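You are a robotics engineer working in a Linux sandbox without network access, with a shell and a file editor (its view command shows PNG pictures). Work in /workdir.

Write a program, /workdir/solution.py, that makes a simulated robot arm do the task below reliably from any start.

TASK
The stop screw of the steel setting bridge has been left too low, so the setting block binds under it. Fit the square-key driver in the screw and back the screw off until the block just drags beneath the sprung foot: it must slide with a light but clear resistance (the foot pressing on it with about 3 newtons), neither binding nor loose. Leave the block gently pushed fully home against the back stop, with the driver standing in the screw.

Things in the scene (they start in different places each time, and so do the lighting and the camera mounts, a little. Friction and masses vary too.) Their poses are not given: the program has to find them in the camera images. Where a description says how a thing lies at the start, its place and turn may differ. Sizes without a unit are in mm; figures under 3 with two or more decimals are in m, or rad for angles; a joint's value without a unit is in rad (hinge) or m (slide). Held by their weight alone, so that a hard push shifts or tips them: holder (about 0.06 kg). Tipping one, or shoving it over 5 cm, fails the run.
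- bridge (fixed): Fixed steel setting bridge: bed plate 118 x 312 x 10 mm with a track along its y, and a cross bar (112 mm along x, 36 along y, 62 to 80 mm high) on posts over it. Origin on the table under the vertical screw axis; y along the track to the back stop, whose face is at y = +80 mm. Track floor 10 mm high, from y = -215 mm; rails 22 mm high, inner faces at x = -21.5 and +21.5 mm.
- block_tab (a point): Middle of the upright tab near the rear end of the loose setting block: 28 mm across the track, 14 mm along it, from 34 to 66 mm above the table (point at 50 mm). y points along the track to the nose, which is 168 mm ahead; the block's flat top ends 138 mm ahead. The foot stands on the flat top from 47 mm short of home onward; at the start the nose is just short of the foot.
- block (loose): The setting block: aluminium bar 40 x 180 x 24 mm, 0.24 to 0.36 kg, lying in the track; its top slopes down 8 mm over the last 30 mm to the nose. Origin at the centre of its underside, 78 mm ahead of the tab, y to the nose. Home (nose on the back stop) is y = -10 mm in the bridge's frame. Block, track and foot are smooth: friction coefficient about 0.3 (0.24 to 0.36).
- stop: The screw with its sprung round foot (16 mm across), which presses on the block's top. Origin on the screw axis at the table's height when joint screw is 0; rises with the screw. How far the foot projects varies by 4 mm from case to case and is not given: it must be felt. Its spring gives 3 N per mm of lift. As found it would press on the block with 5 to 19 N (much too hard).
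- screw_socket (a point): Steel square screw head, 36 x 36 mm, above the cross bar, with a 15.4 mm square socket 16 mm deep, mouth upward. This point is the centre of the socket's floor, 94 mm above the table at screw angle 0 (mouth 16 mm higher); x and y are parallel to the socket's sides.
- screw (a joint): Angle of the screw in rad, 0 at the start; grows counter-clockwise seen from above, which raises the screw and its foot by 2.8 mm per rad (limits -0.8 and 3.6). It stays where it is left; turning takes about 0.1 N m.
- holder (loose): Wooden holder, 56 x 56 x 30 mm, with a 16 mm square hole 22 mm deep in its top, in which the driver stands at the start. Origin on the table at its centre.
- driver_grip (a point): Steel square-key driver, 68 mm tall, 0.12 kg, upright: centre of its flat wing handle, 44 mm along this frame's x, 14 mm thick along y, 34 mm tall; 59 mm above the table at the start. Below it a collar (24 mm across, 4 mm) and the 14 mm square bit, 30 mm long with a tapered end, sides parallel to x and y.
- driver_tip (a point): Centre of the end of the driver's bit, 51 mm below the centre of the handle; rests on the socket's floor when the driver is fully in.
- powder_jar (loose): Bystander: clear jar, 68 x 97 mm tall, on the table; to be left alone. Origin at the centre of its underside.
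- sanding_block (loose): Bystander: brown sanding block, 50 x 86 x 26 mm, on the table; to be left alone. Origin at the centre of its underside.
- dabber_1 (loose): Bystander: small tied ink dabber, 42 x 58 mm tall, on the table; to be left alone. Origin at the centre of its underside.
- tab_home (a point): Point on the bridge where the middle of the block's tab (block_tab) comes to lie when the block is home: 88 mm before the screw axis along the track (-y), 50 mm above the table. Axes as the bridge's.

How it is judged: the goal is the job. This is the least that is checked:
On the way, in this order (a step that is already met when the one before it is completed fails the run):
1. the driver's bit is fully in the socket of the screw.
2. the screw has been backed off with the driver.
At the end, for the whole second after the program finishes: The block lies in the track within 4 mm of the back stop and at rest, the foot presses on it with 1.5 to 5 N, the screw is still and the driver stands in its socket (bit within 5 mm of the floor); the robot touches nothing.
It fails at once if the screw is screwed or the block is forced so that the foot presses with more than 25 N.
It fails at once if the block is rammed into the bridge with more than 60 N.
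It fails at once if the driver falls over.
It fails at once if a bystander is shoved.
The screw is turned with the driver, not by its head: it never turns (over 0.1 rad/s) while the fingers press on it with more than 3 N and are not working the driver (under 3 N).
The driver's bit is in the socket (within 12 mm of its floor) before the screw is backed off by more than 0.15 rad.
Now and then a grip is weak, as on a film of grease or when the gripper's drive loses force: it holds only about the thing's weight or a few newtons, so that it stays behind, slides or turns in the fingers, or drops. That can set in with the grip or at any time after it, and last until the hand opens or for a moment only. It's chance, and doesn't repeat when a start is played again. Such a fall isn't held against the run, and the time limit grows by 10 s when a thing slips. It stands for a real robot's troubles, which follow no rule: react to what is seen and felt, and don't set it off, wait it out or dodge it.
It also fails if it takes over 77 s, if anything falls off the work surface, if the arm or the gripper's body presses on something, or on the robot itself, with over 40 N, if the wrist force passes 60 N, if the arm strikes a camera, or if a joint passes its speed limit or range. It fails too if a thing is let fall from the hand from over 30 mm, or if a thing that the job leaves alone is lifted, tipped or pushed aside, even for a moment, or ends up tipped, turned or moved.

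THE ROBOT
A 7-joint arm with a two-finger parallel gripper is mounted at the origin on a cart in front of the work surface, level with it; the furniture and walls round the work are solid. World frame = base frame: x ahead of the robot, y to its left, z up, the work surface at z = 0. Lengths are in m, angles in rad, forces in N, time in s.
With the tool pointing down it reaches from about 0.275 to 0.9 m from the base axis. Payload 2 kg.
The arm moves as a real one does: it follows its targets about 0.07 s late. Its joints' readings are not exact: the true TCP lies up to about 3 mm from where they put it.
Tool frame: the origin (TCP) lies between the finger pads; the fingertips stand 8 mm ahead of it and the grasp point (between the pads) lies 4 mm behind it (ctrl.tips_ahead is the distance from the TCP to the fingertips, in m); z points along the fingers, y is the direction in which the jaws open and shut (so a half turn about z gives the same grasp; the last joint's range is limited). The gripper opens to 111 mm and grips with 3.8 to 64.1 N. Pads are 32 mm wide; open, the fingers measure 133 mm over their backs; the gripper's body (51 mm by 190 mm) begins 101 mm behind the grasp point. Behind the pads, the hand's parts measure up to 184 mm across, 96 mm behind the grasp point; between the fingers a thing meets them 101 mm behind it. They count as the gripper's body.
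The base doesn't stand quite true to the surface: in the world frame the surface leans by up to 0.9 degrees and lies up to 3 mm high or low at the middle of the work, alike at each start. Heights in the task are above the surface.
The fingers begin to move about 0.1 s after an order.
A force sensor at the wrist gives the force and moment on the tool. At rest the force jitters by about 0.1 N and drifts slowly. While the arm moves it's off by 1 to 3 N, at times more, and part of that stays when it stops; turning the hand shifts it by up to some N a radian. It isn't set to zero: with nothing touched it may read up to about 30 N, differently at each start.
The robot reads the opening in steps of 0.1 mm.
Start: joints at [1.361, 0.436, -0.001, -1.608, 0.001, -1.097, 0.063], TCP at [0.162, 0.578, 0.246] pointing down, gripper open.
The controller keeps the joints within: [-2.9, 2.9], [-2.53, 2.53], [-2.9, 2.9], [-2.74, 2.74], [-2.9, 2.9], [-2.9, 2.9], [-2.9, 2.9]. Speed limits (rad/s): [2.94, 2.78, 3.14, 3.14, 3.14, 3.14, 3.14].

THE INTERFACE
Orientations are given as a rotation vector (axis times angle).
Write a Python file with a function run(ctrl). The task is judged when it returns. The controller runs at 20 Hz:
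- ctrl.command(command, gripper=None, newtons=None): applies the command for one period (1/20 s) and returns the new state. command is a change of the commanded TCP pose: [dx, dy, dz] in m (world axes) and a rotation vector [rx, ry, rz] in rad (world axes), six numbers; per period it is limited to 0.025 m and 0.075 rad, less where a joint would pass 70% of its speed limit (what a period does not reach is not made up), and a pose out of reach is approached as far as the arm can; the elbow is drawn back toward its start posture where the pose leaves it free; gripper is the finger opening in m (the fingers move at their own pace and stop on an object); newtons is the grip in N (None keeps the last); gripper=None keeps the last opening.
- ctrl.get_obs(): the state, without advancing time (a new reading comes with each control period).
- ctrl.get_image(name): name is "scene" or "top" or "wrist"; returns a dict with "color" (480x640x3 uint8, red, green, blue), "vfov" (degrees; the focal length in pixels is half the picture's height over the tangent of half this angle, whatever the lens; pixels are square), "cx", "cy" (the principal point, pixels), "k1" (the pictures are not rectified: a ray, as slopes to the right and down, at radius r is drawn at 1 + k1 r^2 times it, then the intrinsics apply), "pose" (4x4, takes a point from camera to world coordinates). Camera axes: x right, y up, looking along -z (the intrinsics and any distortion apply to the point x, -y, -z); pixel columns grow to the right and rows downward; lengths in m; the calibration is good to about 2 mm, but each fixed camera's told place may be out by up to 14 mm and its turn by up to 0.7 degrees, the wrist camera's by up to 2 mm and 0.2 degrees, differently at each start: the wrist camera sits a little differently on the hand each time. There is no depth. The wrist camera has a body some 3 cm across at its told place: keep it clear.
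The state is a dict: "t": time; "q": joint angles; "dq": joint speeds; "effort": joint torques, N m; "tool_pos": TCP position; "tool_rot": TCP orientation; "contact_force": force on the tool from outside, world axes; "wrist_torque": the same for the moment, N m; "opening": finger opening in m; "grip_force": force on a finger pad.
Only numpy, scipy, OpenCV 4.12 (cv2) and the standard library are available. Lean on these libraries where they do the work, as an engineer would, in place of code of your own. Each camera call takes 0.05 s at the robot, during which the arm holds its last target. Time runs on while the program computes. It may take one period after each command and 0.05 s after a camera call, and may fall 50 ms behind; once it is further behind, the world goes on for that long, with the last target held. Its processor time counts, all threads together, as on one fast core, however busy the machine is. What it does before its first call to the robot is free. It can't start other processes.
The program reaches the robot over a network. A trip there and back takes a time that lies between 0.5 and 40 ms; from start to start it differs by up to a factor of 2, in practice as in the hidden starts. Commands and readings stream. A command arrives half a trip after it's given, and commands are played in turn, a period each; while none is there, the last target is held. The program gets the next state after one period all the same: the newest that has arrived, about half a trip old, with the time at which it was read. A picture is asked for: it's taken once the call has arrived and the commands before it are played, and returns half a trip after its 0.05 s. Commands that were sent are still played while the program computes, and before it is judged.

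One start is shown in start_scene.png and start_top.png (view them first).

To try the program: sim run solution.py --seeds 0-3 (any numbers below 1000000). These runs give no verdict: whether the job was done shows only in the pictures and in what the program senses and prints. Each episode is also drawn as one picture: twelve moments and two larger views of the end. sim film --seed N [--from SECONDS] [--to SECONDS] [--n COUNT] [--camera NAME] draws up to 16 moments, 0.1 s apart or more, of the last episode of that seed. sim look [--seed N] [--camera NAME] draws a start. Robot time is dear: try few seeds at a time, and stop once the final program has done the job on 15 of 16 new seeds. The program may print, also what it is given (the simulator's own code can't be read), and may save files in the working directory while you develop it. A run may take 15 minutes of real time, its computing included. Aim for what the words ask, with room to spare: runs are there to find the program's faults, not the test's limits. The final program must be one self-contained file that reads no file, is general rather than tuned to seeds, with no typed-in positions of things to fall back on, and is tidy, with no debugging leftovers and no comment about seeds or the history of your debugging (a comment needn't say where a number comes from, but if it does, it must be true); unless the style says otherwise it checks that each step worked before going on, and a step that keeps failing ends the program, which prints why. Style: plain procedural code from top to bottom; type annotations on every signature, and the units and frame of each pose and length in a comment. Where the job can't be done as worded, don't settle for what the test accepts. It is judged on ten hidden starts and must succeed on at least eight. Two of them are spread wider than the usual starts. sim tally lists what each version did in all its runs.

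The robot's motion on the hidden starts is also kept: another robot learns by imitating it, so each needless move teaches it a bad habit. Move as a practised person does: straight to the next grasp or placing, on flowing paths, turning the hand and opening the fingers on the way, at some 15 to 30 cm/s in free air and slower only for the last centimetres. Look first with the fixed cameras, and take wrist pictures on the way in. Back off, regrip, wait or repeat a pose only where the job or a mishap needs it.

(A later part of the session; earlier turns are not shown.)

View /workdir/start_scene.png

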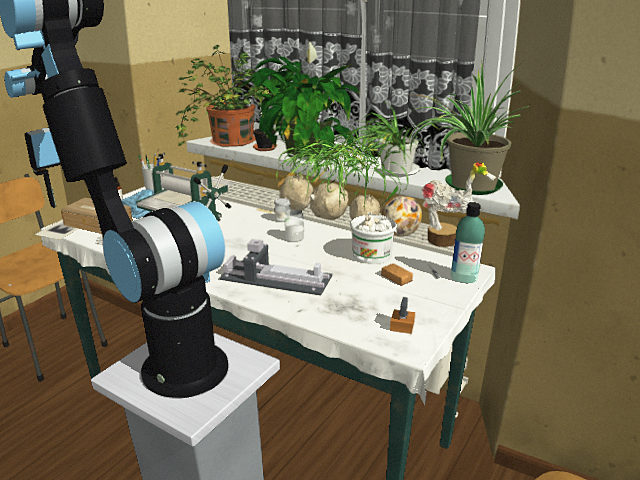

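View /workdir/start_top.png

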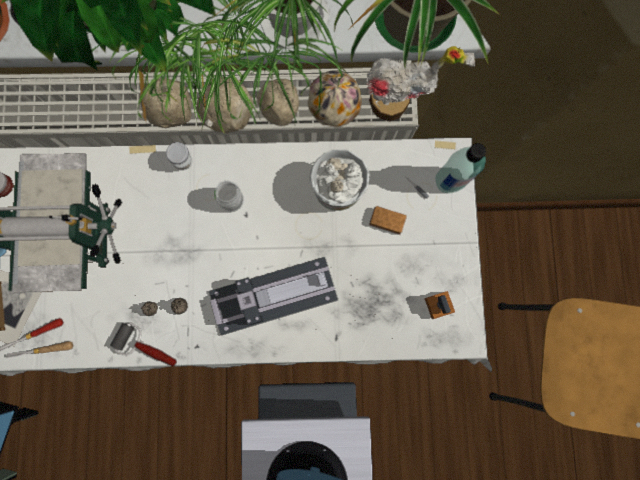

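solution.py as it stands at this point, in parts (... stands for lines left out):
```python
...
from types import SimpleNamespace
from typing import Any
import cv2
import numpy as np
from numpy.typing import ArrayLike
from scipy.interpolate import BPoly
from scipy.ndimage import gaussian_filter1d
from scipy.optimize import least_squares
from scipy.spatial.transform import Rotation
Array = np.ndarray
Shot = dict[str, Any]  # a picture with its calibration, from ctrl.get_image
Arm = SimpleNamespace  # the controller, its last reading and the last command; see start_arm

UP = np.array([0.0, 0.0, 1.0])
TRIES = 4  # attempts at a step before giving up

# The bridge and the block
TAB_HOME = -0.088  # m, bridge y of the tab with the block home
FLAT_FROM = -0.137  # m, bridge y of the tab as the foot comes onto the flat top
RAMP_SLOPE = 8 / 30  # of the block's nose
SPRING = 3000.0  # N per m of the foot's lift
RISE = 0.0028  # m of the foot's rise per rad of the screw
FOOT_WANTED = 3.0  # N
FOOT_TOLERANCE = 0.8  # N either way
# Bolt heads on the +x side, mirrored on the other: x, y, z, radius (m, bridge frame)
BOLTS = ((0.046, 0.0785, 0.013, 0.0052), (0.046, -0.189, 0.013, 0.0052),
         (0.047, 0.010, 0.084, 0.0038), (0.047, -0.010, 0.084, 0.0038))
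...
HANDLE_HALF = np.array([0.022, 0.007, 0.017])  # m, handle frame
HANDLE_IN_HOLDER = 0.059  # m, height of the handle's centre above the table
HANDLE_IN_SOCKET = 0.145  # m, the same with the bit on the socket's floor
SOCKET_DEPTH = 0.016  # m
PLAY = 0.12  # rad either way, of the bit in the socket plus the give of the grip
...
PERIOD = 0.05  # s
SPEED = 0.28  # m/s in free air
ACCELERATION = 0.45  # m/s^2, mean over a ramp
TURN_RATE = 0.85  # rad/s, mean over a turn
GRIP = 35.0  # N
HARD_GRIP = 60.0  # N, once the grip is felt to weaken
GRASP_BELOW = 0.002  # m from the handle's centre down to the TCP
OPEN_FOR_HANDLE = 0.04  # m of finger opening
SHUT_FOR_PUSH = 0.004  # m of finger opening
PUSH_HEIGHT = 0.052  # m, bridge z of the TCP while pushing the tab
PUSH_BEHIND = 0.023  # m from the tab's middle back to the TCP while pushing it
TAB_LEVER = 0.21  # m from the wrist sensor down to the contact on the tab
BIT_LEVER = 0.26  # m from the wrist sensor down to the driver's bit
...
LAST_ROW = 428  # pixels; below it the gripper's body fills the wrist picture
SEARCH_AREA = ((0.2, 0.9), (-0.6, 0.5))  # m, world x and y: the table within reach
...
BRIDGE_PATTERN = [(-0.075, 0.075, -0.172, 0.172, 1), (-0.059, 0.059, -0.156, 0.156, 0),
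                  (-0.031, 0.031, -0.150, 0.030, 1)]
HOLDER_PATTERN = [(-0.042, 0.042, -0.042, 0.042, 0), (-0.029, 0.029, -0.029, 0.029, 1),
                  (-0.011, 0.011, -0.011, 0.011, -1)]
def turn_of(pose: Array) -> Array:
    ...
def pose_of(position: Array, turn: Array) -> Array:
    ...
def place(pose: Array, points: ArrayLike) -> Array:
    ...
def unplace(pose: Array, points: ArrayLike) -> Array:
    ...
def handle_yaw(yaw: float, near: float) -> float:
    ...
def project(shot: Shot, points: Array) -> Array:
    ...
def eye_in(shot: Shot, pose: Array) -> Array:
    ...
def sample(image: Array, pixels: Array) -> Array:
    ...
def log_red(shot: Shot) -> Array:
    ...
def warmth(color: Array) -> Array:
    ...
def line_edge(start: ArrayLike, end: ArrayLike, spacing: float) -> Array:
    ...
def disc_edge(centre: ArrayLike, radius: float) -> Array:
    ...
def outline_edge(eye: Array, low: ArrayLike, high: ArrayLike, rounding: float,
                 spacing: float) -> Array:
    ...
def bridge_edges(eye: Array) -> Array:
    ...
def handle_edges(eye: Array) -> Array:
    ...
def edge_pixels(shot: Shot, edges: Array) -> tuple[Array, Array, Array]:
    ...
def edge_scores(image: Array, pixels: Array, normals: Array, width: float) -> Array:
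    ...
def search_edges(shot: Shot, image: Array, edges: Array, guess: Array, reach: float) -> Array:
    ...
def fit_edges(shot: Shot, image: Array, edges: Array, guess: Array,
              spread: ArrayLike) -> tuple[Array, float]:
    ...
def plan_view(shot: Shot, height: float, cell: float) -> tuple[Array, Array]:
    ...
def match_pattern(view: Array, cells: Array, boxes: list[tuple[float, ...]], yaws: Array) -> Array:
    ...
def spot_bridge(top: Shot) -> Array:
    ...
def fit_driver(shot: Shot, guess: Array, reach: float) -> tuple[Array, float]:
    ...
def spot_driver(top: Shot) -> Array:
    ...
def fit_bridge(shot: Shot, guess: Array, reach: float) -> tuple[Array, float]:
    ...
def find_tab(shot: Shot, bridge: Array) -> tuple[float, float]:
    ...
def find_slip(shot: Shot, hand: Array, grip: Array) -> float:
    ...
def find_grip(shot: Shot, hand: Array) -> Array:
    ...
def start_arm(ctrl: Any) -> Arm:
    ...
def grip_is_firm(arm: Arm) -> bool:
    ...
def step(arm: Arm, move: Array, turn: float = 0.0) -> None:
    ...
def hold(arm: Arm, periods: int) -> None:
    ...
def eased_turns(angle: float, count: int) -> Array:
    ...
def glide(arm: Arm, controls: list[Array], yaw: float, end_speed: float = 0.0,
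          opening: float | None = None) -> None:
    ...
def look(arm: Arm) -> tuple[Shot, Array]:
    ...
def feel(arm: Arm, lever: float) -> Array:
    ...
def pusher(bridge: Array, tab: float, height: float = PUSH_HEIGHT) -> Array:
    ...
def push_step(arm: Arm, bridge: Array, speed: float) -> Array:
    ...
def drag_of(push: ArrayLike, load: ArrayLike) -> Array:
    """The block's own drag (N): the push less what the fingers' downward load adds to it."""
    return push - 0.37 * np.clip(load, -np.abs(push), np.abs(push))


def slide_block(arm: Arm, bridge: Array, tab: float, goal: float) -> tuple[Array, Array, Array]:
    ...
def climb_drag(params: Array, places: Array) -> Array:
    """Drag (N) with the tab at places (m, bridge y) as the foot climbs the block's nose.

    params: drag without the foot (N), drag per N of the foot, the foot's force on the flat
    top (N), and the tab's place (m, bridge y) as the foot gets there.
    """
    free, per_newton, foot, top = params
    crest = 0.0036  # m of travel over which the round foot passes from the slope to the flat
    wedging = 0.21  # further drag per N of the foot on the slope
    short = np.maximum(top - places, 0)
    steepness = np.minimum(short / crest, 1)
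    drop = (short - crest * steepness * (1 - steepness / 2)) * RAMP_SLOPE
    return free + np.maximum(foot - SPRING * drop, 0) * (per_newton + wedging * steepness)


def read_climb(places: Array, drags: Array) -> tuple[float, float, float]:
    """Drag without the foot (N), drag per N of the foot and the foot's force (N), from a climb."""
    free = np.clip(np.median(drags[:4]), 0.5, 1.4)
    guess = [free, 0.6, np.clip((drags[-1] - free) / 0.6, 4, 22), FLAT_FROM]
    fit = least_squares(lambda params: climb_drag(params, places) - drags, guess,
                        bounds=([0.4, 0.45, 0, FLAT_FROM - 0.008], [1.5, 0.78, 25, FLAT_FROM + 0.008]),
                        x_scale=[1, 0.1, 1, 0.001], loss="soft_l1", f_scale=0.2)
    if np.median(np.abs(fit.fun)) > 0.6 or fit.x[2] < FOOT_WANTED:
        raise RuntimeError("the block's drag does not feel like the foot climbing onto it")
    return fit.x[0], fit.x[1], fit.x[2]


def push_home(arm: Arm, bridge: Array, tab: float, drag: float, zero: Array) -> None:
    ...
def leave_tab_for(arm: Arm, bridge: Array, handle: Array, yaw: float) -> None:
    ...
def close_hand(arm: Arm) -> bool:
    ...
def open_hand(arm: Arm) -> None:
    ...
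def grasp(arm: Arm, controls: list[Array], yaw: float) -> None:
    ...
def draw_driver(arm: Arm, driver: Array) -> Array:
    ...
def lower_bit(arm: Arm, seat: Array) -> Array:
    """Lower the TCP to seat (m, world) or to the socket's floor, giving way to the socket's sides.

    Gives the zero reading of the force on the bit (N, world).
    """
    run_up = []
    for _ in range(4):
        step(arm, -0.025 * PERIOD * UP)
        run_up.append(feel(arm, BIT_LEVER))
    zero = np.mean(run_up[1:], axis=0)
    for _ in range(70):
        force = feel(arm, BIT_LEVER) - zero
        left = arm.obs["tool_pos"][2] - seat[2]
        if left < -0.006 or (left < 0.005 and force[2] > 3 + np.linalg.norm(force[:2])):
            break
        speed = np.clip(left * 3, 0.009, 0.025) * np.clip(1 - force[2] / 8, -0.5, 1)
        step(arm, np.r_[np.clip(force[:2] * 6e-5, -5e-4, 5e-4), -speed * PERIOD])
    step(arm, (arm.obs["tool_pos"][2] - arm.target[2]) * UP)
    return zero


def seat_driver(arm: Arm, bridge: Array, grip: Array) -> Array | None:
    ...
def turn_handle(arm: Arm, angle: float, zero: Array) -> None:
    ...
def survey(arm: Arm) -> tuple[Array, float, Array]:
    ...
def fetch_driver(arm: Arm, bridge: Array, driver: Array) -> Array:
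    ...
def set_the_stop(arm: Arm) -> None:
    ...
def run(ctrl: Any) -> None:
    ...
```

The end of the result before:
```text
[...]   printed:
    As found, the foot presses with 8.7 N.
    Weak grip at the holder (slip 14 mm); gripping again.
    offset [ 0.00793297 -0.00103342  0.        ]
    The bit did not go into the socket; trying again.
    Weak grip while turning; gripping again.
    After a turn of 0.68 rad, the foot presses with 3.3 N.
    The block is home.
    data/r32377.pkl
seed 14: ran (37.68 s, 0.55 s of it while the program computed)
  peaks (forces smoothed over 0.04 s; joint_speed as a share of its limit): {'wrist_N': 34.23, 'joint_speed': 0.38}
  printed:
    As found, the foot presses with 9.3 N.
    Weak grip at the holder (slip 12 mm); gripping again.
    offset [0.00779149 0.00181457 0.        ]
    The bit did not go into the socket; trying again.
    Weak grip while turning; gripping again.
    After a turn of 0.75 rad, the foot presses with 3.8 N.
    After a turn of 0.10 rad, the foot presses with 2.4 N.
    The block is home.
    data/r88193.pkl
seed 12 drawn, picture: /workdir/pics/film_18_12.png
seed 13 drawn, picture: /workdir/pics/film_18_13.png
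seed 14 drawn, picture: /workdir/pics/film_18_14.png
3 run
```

```bash
cd /workdir; python3 ana.py data/r{53485,32377,88193}.pkl; cp m.png n.png; python3 - <<'E'
from solution import *
import pickle,lib
pn=[]
for fn in (88193,32377,53485,71784,38146):
    log,pics=pickle.load(open('data/r%d.pkl'%fn,'rb'));g=lambda k:np.array([o[k] for o in log])
    top=[p for p in pics if p['name']=='top'][0];b,q=fit_bridge(pics[2],spot_bridge(top),.036);P=unplace(b,g('tool_pos'))
    k=(P[:,2]<.056)&(g('opening')<.006)&(g('t')>15)
    push=-np.cross(UP,g('wrist_torque'))@turn_of(b)[:,1]/.21;load=g('contact_force')[:,2]
    pn.append((str(fn),np.arange(k.sum()),np.clip(np.c_[push[k]-push[k][10],load[k]-load[k][8:13].mean(),2*g('grip_force')[k],(P[k,2]-.052)*1000],-3,6)))
lib.plot(pn,H=300)
E
```

View /workdir/m.png

View /workdir/n.png

```text
  lag 0.127 theta 0.019 sc 0.80
  lag 0.131 theta 1.634 sc 0.69
data/r53485.pkl tab -0.1940 0.74 felt -0.1953 free 1.10 f1 12.50 f2 3.42 N0 17.2 N2 3.50 per 0.66 home -0.0891 peak 8.0 Fzmax 10.7
  lag 0.100 theta 0.003 sc 0.92
  lag 0.131 theta 0.667 sc 0.79
data/r32377.pkl tab -0.1825 0.75 felt -0.1838 free 0.95 f1 4.94 f2 2.35 N0 8.6 N2 3.02 per 0.46 home -0.0889 peak 6.0 Fzmax 28.1
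  lag 0.105 theta -0.011 sc 0.78
  lag 0.122 theta 0.743 sc 0.66
  lag 0.127 theta 0.837 sc 0.66
data/r88193.pkl tab -0.1890 0.79 felt -0.1892 free 0.52 f1 5.54 f2 1.85 N0 9.6 N2 2.54 per 0.52 home -0.0880 peak 6.3 Fzmax 35.1
```

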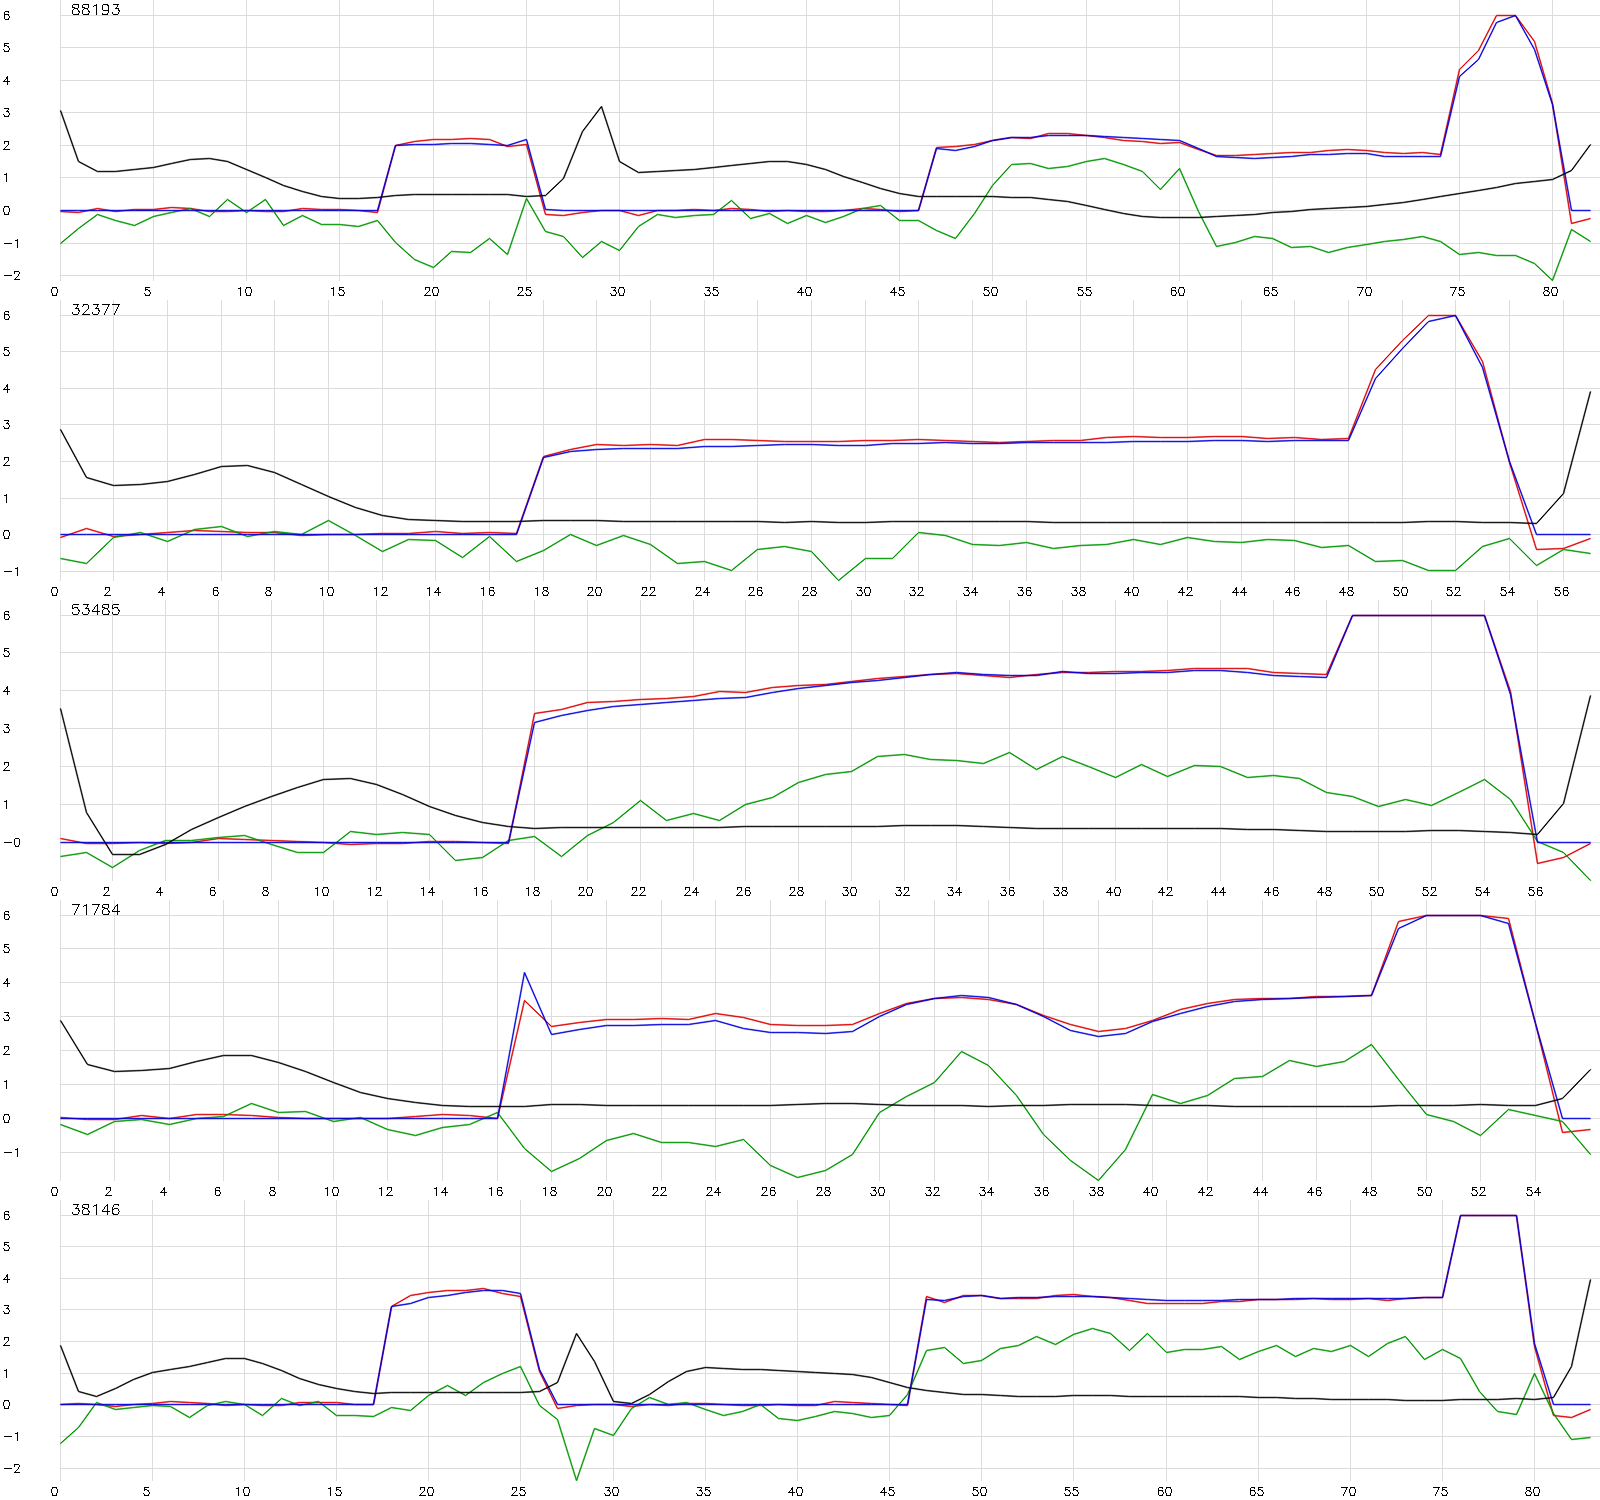

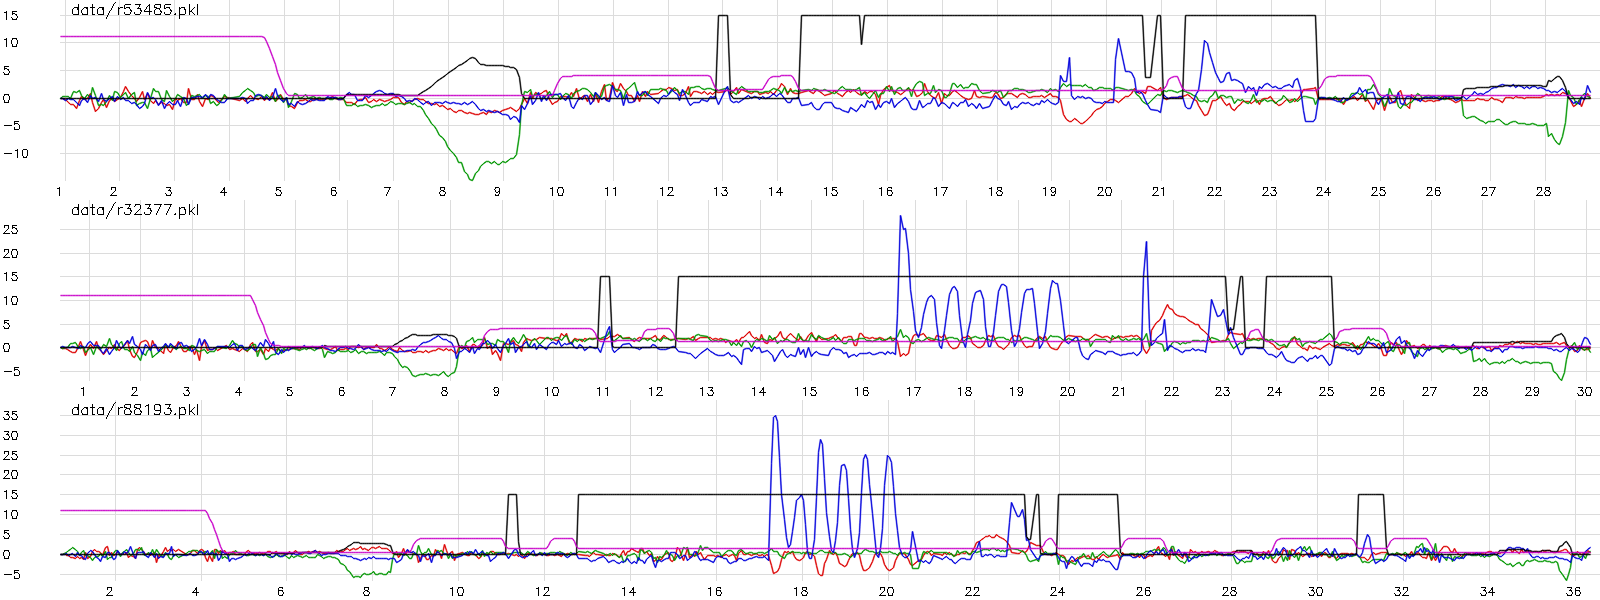

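```bash
cd /workdir; python3 - <<'E'
s=open('solution.py').read()
def rep(a,b):
    global s
    assert s.count(a)==1,a
    s=s.replace(a,b)
rep("push - 0.37 * np.clip","push - FRICTION * np.clip")
rep("RAMP_SLOPE = 8 / 30  # of the block's nose\n","CLIMB_SLOPE = 0.28  # the foot's lift per travel of the pushing hand, on the block's nose\nFRICTION = 0.3  # nominal, of the block on the track and under the foot\n")
rep("* RAMP_SLOPE","* CLIMB_SLOPE")
rep("wedging = 0.21","wedging = 0.18")
rep("[free, 0.6, np.clip((drags[-1] - free) / 0.6, 4, 22), FLAT_FROM]","[free, 2 * FRICTION, np.clip((drags[-1] - free) / (2 * FRICTION), 4, 22), FLAT_FROM]")
rep('''    for _ in range(70):
''','''    blocked = 0  # periods of pressing on something above the floor
    for _ in range(70):
''')
rep('''        if left < -0.006 or (left < 0.005 and force[2] > 3 + np.linalg.norm(force[:2])):
            break
        speed = np.clip(left * 3, 0.009, 0.025) * np.clip(1 - force[2] / 8, -0.5, 1)
''','''        on_floor = left < 0.005 and force[2] > 3 + np.linalg.norm(force[:2])
        blocked += force[2] > 6
        if on_floor or blocked > 12 or left < -0.006:
            break
        speed = np.clip(left * 3, 0.009, 0.012 if blocked else 0.025) * np.clip(1 - force[2] / 8, -0.5, 1)
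''')
open('solution.py','w').write(s)
E
sed -i 's/for crest,ex,gain in(.*/for crest,ex,gain in((.0036,.18,1),):/; s/RAMP_SLOPE/CLIMB_SLOPE/; s/71784:7.1/71784:7.1,53485:17.2,32377:8.6,88193:9.6/' t5.py; python3 t5.py | tail -1; awk 'length>105' solution.py; sim run solution.py --seeds 100-107
```

```text
0.0036 0.18 1 [ 0.46 -0.13  0.2   0.08  0.31 -0.33 -0.18  0.3   0.04  0.08  0.05  0.32  0.19] 0.11 0.22
    ends = grip + np.concatenate([line_edge((0.0218, -0.003, -0.015), (0.0218, 0.003, -0.015), 0.001)[:, ::-1],
        speed = np.clip(left * 3, 0.009, 0.012 if blocked else 0.025) * np.clip(1 - force[2] / 8, -0.5, 1)
seed 100: ran (23.89 s, 0.53 s of it while the program computed)
  peaks (forces smoothed over 0.04 s; joint_speed as a share of its limit): {'wrist_N': 9.28, 'joint_speed': 0.45}
  printed:
    As found, the foot presses with 7.3 N.
    After a turn of 0.52 rad, the foot presses with 2.9 N.
    The block is home.
seed 101: ran (23.39 s, 0.49 s of it while the program computed)
  peaks (forces smoothed over 0.04 s; joint_speed as a share of its limit): {'wrist_N': 9.09, 'joint_speed': 0.42}
  printed:
    As found, the foot presses with 7.4 N.
    After a turn of 0.53 rad, the foot presses with 3.0 N.
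    The block is home.
seed 102: ran (24.96 s, 0.44 s of it while the program computed)
  peaks (forces smoothed over 0.04 s; joint_speed as a share of its limit): {'wrist_N': 10.71, 'joint_speed': 0.42}
  printed:
    As found, the foot presses with 8.7 N.
    Weak grip at the holder (slip 14 mm); gripping again.
    After a turn of 0.68 rad, the foot presses with 2.6 N.
    The block is home.
seed 103: ran (25.42 s, 0.32 s of it while the program computed)
  peaks (forces smoothed over 0.04 s; joint_speed as a share of its limit): {'wrist_N': 13.78, 'joint_speed': 0.34}
  printed:
    As found, the foot presses with 15.6 N.
    After a turn of 1.50 rad, the foot presses with 3.2 N.
    The block is home.
seed 104: ran (22.9 s, 0.12 s of it while the program computed)
  peaks (forces smoothed over 0.04 s; joint_speed as a share of its limit): {'wrist_N': 13.98, 'joint_speed': 0.51}
  printed:
    As found, the foot presses with 5.9 N.
    After a turn of 0.34 rad, the foot presses with 2.9 N.
    The block is home.
seed 105: ran (24.38 s, 0.16 s of it while the program computed)
  peaks (forces smoothed over 0.04 s; joint_speed as a share of its limit): {'wrist_N': 11.17, 'joint_speed': 0.33}
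  printed:
    As found, the foot presses with 13.6 N.
    After a turn of 1.26 rad, the foot presses with 3.6 N.
    The block is home.
seed 106: ran (24.9 s, 0.42 s of it while the program computed)
  peaks (forces smoothed over 0.04 s; joint_speed as a share of its limit): {'wrist_N': 14.19, 'joint_speed': 0.34}
  printed:
    As found, the foot presses with 17.2 N.
    After a turn of 1.70 rad, the foot presses with 2.9 N.
    The block is home.
seed 107: ran (24.4 s, 0.22 s of it while the program computed)
  peaks (forces smoothed over 0.04 s; joint_speed as a share of its limit): {'wrist_N': 9.56, 'joint_speed': 0.36}
  printed:
    As found, the foot presses with 9.4 N.
    After a turn of 0.76 rad, the foot presses with 2.7 N.
    The block is home.
seed 100 drawn, picture: /workdir/pics/film_26_100.png
seed 101 drawn, picture: /workdir/pics/film_26_101.png
seed 102 drawn, picture: /workdir/pics/film_26_102.png
seed 103 drawn, picture: /workdir/pics/film_26_103.png
seed 104 drawn, picture: /workdir/pics/film_26_104.png
seed 105 drawn, picture: /workdir/pics/film_26_105.png
seed 106 drawn, picture: /workdir/pics/film_26_106.png
seed 107 drawn, picture: /workdir/pics/film_26_107.png
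8 run
```

```bash
cd /workdir; seq 300 359 | xargs -P4 -I{} sim look --seed {} --camera top >/dev/null; cat > t6.py <<'E'
from solution import *
import pickle
top0=pickle.load(open('data/ex1.pkl','rb'))[2];R=[];out=[]
for s in range(300,360):
    c=dict(top0);c['color']=cv2.imread('pics/look_%d.png'%s)[...,::-1].copy()
    b=spot_bridge(c);d=spot_driver(c)
    h=unplace(b,place(d,np.array(np.meshgrid([-.022,0,.022],[-.007,.007],[0])).reshape(3,-1).T))
    gap=np.min(np.hypot(np.maximum(abs(h[:,0])-.014,0),np.maximum(-.245-h[:,1],0)))
    R.append([*b[[0,1,5]],fit_edges(c,log_red(c),bridge_edges(eye_in(c,b)),b,[.01,.01,1e-4,1e-4,1e-4,.01])[1],*d[:2],handle_yaw(d[5],0),fit_driver(c,d,.002)[1],gap])
    im=c['color'].copy()
    cv2.line(im,*[tuple(np.int32(project(c,place(d,(x,0,.017))))) for x in(-.03,.03)],(255,0,0));cv2.line(im,*[tuple(np.int32(project(c,place(b,(0,y,.1))))) for y in(0,-.2)],(255,0,0))
    out.append(im[170:370,180:500])
R=np.array(R);np.set_printoptions(precision=3,suppress=True);print(R.min(0));print(R.max(0));print(np.sort(R[:,-1])[:6],np.argsort(R[:,-1])[:6]+300,np.sort(R[:,-2])[:6])
cv2.imwrite('m.png',np.vstack([np.hstack(out[i:i+6]) for i in range(0,60,6)])[...,::-1])
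E
python3 t6.py
```

View /workdir/m.png

```text
[ WARN:0@1.229] global loadsave.cpp:275 findDecoder imread_('pics/look_300.png'): can't open/read file: check file path/integrity
Traceback (most recent call last):
  File "/workdir/t6.py", line 5, in <module>
    c=dict(top0);c['color']=cv2.imread('pics/look_%d.png'%s)[...,::-1].copy()
                            ~~~~~~~~~~~~~~~~~~~~~~~~~~~~~~~~^^^^^^^^^^
TypeError: 'NoneType' object is not subscriptable
```

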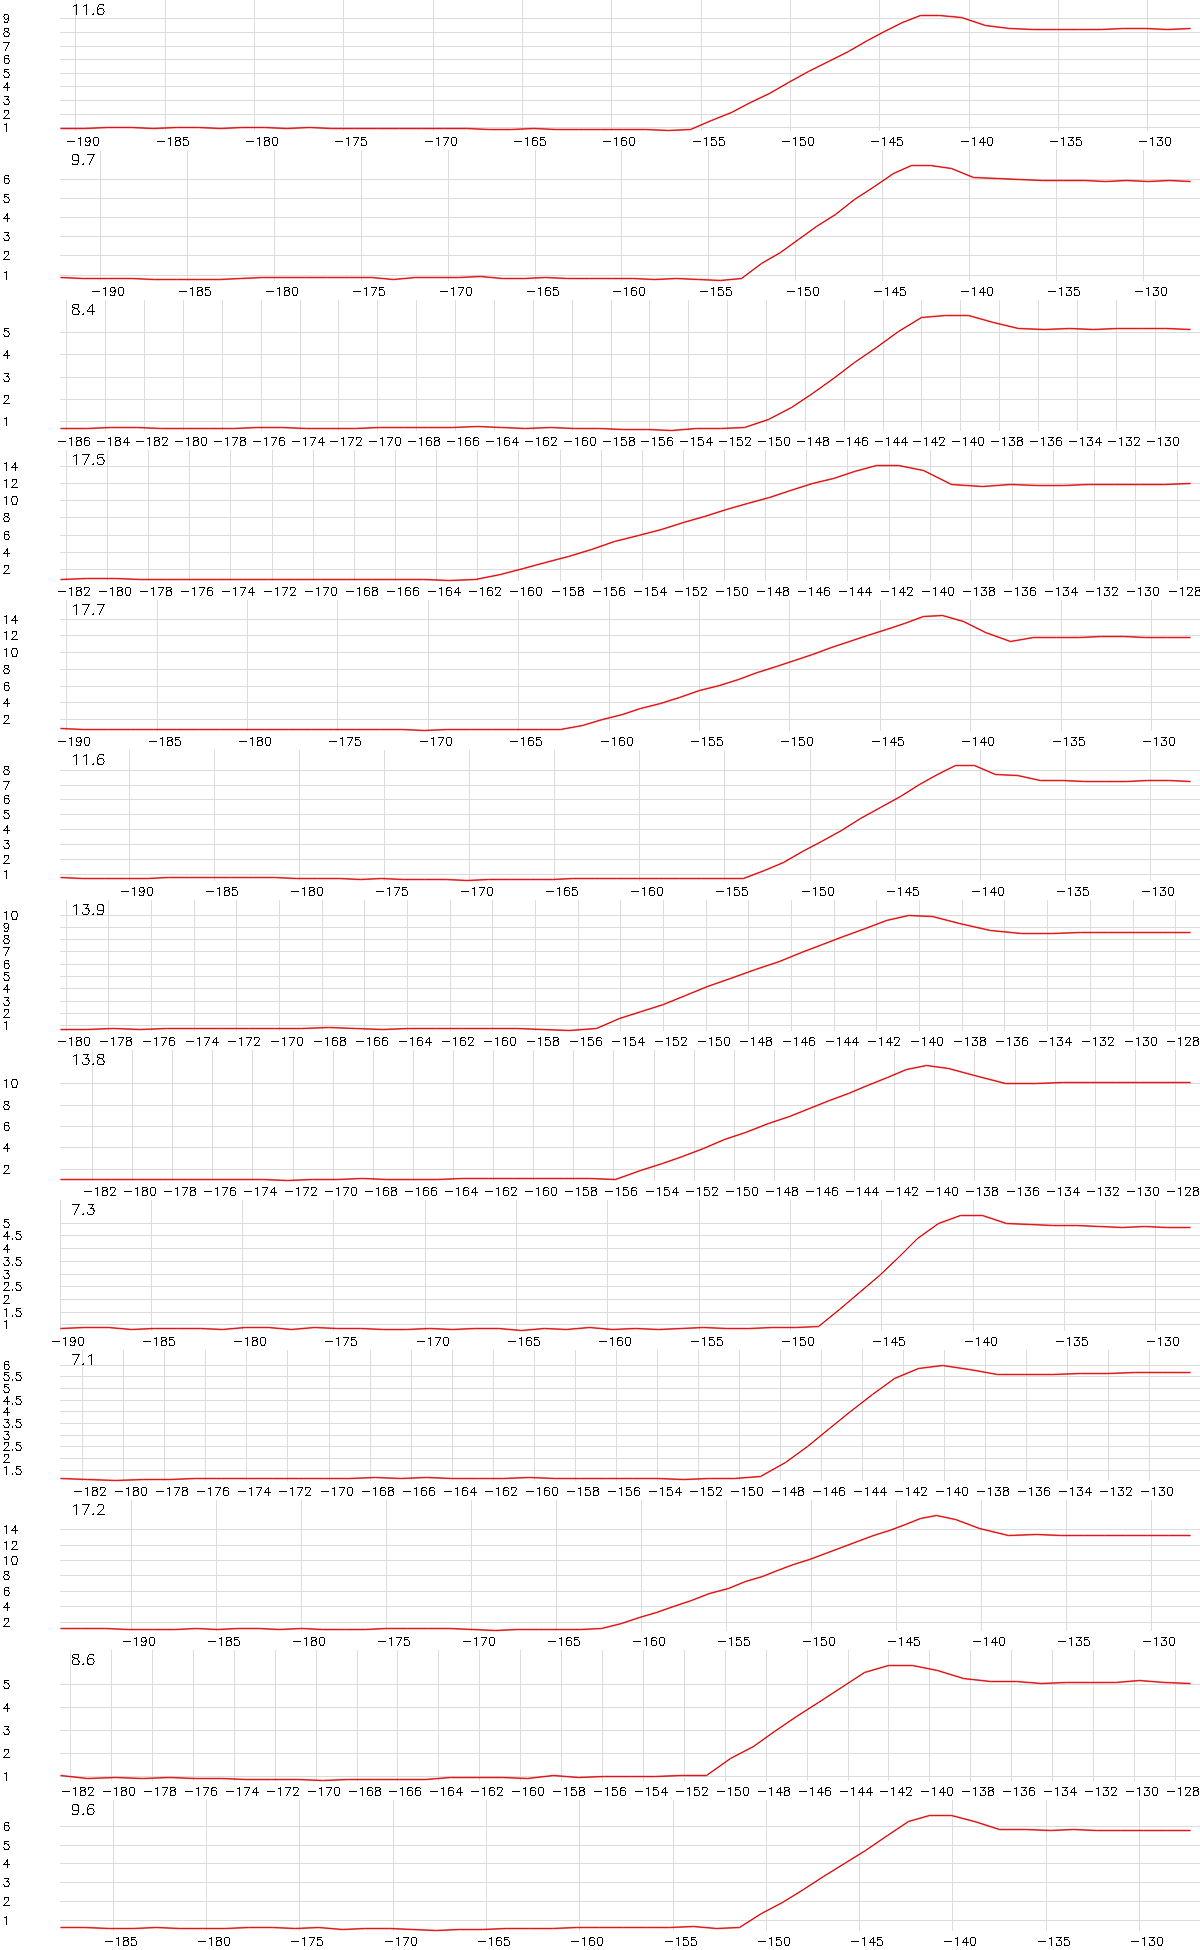

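```bash
cd /workdir; ls pics | tr '\n' ' '; sim look --seed 300 --camera top; ls pics | grep look | wc -l
```

```text
film_15_10.png film_15_11.png film_15_4.png film_15_5.png film_15_6.png film_15_7.png film_15_8.png film_15_9.png film_18_12.png film_18_13.png film_18_14.png film_26_100.png film_26_101.png film_26_102.png film_26_103.png film_26_104.png film_26_105.png film_26_106.png film_26_107.png film_2_0.png film_4_0.png film_4_1.png film_7_1.png film_7_2.png film_7_3.png look_1.png look_10.png look_11.png look_12.png look_13.png look_14.png look_15.png look_16.png look_17.png look_18.png look_19.png look_2.png look_20.png look_21.png look_22.png look_23.png look_24.png look_25.png look_26.png look_27.png look_28.png look_29.png look_3.png look_30.png look_31.png look_32.png look_33.png look_34.png look_35.png look_36.png look_37.png look_38.png look_39.png look_4.png look_40.png look_41.png look_42.png look_43.png look_44.png look_45.png look_46.png look_47.png look_48.png look_49.png look_5.png look_50.png look_51.png look_52.png look_53.png look_54.png look_55.png look_56.png look_57.png look_58.png look_59.png look_6.png look_60.png look_61.png look_62.png look_63.png look_64.png look_65.png look_66.png look_67.png look_68.png look_69.png look_7.png look_70.png look_71.png look_72.png look_8.png look_9.png picture: /workdir/pics/look_73.png
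73
```

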